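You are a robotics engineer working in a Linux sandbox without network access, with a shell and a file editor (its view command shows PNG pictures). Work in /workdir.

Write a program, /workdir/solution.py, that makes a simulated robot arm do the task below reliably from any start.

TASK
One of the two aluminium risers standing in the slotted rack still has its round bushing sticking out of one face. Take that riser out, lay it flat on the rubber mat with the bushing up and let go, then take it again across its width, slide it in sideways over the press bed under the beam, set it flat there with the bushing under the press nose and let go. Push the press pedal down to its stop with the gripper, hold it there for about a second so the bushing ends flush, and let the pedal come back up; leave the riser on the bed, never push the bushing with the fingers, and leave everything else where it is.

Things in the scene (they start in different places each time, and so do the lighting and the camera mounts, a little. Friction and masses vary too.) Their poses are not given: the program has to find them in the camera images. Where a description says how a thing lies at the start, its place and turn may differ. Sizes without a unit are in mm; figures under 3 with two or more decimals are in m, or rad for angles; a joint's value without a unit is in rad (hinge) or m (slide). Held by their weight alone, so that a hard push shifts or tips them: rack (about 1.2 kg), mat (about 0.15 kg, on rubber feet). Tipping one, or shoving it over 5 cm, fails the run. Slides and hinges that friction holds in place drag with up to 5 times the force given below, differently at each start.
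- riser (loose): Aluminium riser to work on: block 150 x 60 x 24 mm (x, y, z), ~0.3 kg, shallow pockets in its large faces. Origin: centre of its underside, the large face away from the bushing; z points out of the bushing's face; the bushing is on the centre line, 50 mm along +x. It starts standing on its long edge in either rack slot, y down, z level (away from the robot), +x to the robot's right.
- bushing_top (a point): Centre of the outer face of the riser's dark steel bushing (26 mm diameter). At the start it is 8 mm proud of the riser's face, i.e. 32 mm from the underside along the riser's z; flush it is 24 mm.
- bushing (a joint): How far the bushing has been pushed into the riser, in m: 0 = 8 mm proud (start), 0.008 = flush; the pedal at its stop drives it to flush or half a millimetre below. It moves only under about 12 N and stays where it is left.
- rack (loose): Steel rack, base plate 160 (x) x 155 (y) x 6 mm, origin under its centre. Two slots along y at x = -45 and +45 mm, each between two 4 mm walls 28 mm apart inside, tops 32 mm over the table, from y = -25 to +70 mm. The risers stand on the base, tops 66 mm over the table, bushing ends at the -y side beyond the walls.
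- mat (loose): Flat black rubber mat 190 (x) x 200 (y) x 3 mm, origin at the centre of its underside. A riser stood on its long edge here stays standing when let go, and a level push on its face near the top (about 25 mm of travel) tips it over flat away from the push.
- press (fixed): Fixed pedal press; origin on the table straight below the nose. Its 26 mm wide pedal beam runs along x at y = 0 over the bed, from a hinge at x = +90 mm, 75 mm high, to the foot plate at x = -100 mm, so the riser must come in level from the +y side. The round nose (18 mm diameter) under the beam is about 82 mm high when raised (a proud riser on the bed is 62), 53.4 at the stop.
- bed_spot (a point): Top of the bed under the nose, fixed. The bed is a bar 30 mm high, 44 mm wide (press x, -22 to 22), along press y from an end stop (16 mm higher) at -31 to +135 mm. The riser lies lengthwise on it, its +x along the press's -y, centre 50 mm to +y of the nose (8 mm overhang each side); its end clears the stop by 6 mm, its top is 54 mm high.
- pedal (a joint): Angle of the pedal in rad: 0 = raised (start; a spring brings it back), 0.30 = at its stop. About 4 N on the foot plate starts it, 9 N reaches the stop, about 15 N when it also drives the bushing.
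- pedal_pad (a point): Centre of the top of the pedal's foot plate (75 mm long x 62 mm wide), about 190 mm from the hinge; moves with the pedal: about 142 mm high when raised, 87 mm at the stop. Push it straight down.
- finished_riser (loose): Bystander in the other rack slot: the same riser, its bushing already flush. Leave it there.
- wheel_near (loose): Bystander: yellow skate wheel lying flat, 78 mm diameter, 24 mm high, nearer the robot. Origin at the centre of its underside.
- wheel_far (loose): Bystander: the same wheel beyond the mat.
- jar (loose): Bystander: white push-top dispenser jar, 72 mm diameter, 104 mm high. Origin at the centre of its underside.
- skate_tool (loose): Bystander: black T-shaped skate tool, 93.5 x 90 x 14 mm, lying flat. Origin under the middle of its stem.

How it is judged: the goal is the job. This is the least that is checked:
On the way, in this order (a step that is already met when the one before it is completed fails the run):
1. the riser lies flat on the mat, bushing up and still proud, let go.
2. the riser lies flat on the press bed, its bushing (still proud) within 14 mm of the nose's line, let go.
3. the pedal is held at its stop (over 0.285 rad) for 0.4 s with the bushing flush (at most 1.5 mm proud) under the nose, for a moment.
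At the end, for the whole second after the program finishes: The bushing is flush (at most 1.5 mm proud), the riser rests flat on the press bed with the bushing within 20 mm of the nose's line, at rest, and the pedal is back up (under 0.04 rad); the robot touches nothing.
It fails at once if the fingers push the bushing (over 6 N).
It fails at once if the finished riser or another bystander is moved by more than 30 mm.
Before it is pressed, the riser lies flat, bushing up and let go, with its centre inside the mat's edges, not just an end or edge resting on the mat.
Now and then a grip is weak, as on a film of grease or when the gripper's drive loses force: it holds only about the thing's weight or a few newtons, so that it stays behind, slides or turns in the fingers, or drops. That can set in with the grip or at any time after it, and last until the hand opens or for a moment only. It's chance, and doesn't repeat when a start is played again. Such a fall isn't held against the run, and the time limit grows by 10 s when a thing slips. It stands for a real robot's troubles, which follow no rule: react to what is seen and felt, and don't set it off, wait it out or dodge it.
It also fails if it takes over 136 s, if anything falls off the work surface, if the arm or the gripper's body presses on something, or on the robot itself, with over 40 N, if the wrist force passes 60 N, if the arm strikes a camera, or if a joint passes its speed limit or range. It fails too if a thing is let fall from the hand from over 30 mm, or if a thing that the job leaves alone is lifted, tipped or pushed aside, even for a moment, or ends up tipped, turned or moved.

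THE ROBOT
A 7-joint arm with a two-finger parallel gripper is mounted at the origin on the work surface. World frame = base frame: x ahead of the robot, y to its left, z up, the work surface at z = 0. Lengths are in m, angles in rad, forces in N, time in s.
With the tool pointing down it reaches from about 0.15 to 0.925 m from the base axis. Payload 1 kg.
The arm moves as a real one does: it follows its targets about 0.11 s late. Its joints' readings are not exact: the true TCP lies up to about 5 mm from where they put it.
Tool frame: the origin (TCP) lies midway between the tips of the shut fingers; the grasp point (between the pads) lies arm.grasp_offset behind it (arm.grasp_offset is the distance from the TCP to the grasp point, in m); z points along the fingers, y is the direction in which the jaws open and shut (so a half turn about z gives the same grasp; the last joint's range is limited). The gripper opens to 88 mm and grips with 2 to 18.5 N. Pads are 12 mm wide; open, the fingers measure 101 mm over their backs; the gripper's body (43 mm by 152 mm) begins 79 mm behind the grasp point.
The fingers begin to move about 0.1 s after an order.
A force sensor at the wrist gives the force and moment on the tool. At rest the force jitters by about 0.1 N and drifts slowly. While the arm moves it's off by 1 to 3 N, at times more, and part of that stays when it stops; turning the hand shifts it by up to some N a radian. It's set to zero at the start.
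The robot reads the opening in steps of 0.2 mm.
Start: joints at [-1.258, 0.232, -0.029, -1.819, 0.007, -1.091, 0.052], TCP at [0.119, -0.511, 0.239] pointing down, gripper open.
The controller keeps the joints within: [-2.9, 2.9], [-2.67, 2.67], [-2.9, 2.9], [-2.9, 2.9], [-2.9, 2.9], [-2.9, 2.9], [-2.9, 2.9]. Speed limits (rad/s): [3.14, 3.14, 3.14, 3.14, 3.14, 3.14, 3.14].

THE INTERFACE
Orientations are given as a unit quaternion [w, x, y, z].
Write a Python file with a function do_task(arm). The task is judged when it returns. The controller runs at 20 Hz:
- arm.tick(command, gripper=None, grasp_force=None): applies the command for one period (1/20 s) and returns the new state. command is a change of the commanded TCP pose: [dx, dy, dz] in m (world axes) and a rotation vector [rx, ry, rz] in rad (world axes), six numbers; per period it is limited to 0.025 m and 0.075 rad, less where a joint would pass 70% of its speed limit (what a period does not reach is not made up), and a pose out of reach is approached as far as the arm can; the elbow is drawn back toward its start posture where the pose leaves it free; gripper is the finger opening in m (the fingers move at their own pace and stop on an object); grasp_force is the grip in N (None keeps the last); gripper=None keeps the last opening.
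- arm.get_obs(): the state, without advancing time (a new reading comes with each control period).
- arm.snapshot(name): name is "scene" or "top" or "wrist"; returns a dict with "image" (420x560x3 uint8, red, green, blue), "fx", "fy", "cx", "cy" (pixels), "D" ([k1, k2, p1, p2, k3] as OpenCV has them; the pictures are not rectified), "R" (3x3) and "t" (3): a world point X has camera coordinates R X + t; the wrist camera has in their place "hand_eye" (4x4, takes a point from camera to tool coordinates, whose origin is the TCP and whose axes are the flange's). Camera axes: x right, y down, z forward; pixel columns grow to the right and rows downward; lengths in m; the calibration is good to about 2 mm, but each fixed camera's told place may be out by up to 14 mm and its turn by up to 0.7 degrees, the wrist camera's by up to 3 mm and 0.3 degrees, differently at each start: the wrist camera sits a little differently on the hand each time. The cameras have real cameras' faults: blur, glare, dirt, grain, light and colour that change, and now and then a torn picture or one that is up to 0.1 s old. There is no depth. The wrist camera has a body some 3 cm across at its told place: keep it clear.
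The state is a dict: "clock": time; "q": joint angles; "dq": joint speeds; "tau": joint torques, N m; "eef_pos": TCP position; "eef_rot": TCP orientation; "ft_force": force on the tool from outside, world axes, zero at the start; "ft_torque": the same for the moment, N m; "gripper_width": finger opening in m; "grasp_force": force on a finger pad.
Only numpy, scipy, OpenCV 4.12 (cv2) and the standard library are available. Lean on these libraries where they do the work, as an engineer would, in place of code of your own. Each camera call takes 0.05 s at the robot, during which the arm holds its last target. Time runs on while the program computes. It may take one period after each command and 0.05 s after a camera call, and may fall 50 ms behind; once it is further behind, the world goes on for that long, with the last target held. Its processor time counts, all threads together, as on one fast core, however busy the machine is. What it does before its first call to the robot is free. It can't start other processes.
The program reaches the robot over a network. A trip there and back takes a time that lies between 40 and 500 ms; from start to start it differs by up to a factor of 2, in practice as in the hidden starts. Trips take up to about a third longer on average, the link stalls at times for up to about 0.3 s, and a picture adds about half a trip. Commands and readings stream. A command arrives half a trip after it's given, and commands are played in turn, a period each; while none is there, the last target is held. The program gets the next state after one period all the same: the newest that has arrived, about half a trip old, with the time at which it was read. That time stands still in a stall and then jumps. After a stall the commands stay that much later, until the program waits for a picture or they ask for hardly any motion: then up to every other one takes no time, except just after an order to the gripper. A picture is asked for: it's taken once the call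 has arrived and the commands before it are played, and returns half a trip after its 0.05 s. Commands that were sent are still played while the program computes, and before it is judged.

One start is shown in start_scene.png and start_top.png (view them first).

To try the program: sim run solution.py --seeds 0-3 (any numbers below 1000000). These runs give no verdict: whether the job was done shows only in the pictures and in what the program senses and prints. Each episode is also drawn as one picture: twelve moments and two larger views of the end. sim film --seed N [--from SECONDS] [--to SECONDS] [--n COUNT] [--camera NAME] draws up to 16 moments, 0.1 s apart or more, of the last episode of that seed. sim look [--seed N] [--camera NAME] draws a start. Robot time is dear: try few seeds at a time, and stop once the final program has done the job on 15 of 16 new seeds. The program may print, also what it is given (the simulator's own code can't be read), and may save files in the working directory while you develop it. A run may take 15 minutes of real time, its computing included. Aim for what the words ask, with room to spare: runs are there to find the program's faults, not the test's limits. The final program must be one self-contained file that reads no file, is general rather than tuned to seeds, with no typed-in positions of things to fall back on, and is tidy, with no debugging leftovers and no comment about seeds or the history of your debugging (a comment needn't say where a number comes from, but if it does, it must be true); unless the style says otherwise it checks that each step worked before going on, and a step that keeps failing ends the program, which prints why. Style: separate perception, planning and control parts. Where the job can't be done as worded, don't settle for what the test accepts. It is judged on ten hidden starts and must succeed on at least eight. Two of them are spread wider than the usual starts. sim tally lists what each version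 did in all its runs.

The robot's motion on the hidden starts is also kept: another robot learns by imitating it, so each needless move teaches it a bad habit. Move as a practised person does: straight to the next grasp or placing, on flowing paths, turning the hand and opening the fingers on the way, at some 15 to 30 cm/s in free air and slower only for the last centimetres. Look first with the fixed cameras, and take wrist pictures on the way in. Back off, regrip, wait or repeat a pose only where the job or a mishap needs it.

View /workdir/start_scene.png

View /workdir/start_top.png

```bash
cd /workdir; ls -la; sim --help; sim run --help; sim look --help; sim film --help; nproc; python3 -c "import cv2,scipy,numpy;print(cv2.__version__,scipy.__version__,numpy.__version__)"; python3 -c "import matplotlib"
```

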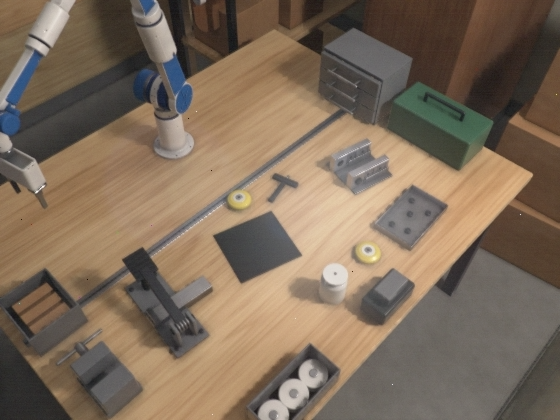

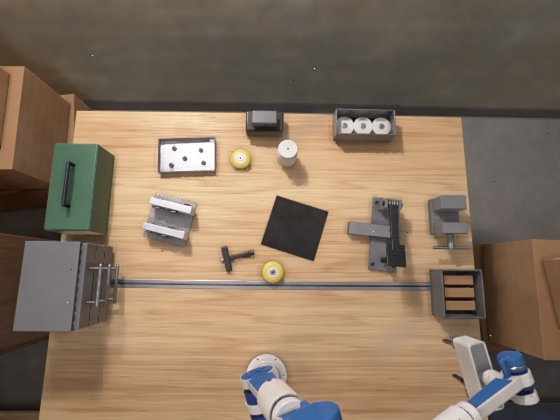

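```text
total 564
drwxr-xr-x  3 agent agent   4096 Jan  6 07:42 .
drwxr-xr-x 23 root  root    4096 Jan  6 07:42 ..
drwxr-xr-x  2 agent agent   4096 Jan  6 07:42 pics
-rw-r--r--  1 agent agent 340534 Jan  1  1970 start_scene.png
-rw-r--r--  1 agent agent 218171 Jan  1  1970 start_top.png
usage: sim [-h] {run,look,film,tally} ...

positional arguments:
  {run,look,film,tally}

options:
  -h, --help            show this help message and exit
usage: sim run [-h] [--seeds SEEDS] [--film] program

positional arguments:
  program

options:
  -h, --help     show this help message and exit
  --seeds SEEDS
  --film
usage: sim look [-h] [--seed SEED] [--camera CAMERA]

options:
  -h, --help       show this help message and exit
  --seed SEED
  --camera CAMERA
usage: sim film [-h] [--seed SEED] [--from START] [--to STOP] [--n N]
                [--camera CAMERA]

options:
  -h, --help       show this help message and exit
  --seed SEED
  --from START
  --to STOP
  --n N
  --camera CAMERA
4
4.12.0 1.16.1 2.3.5
Traceback (most recent call last):
  File "<string>", line 1, in <module>
    import matplotlib
ModuleNotFoundError: No module named 'matplotlib'
```

```bash
cd /workdir; for s in 0 1 2 3; do sim look --seed $s --camera top; done; sim look --seed 0 --camera wrist; sim look --seed 0; ls pics; sim tally
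```

```text
picture: /workdir/pics/look_1.png
picture: /workdir/pics/look_2.png
picture: /workdir/pics/look_3.png
picture: /workdir/pics/look_4.png
picture: /workdir/pics/look_5.png
picture: /workdir/pics/look_6.png
look_1.png
look_2.png
look_3.png
look_4.png
look_5.png
look_6.png
no runs yet
```

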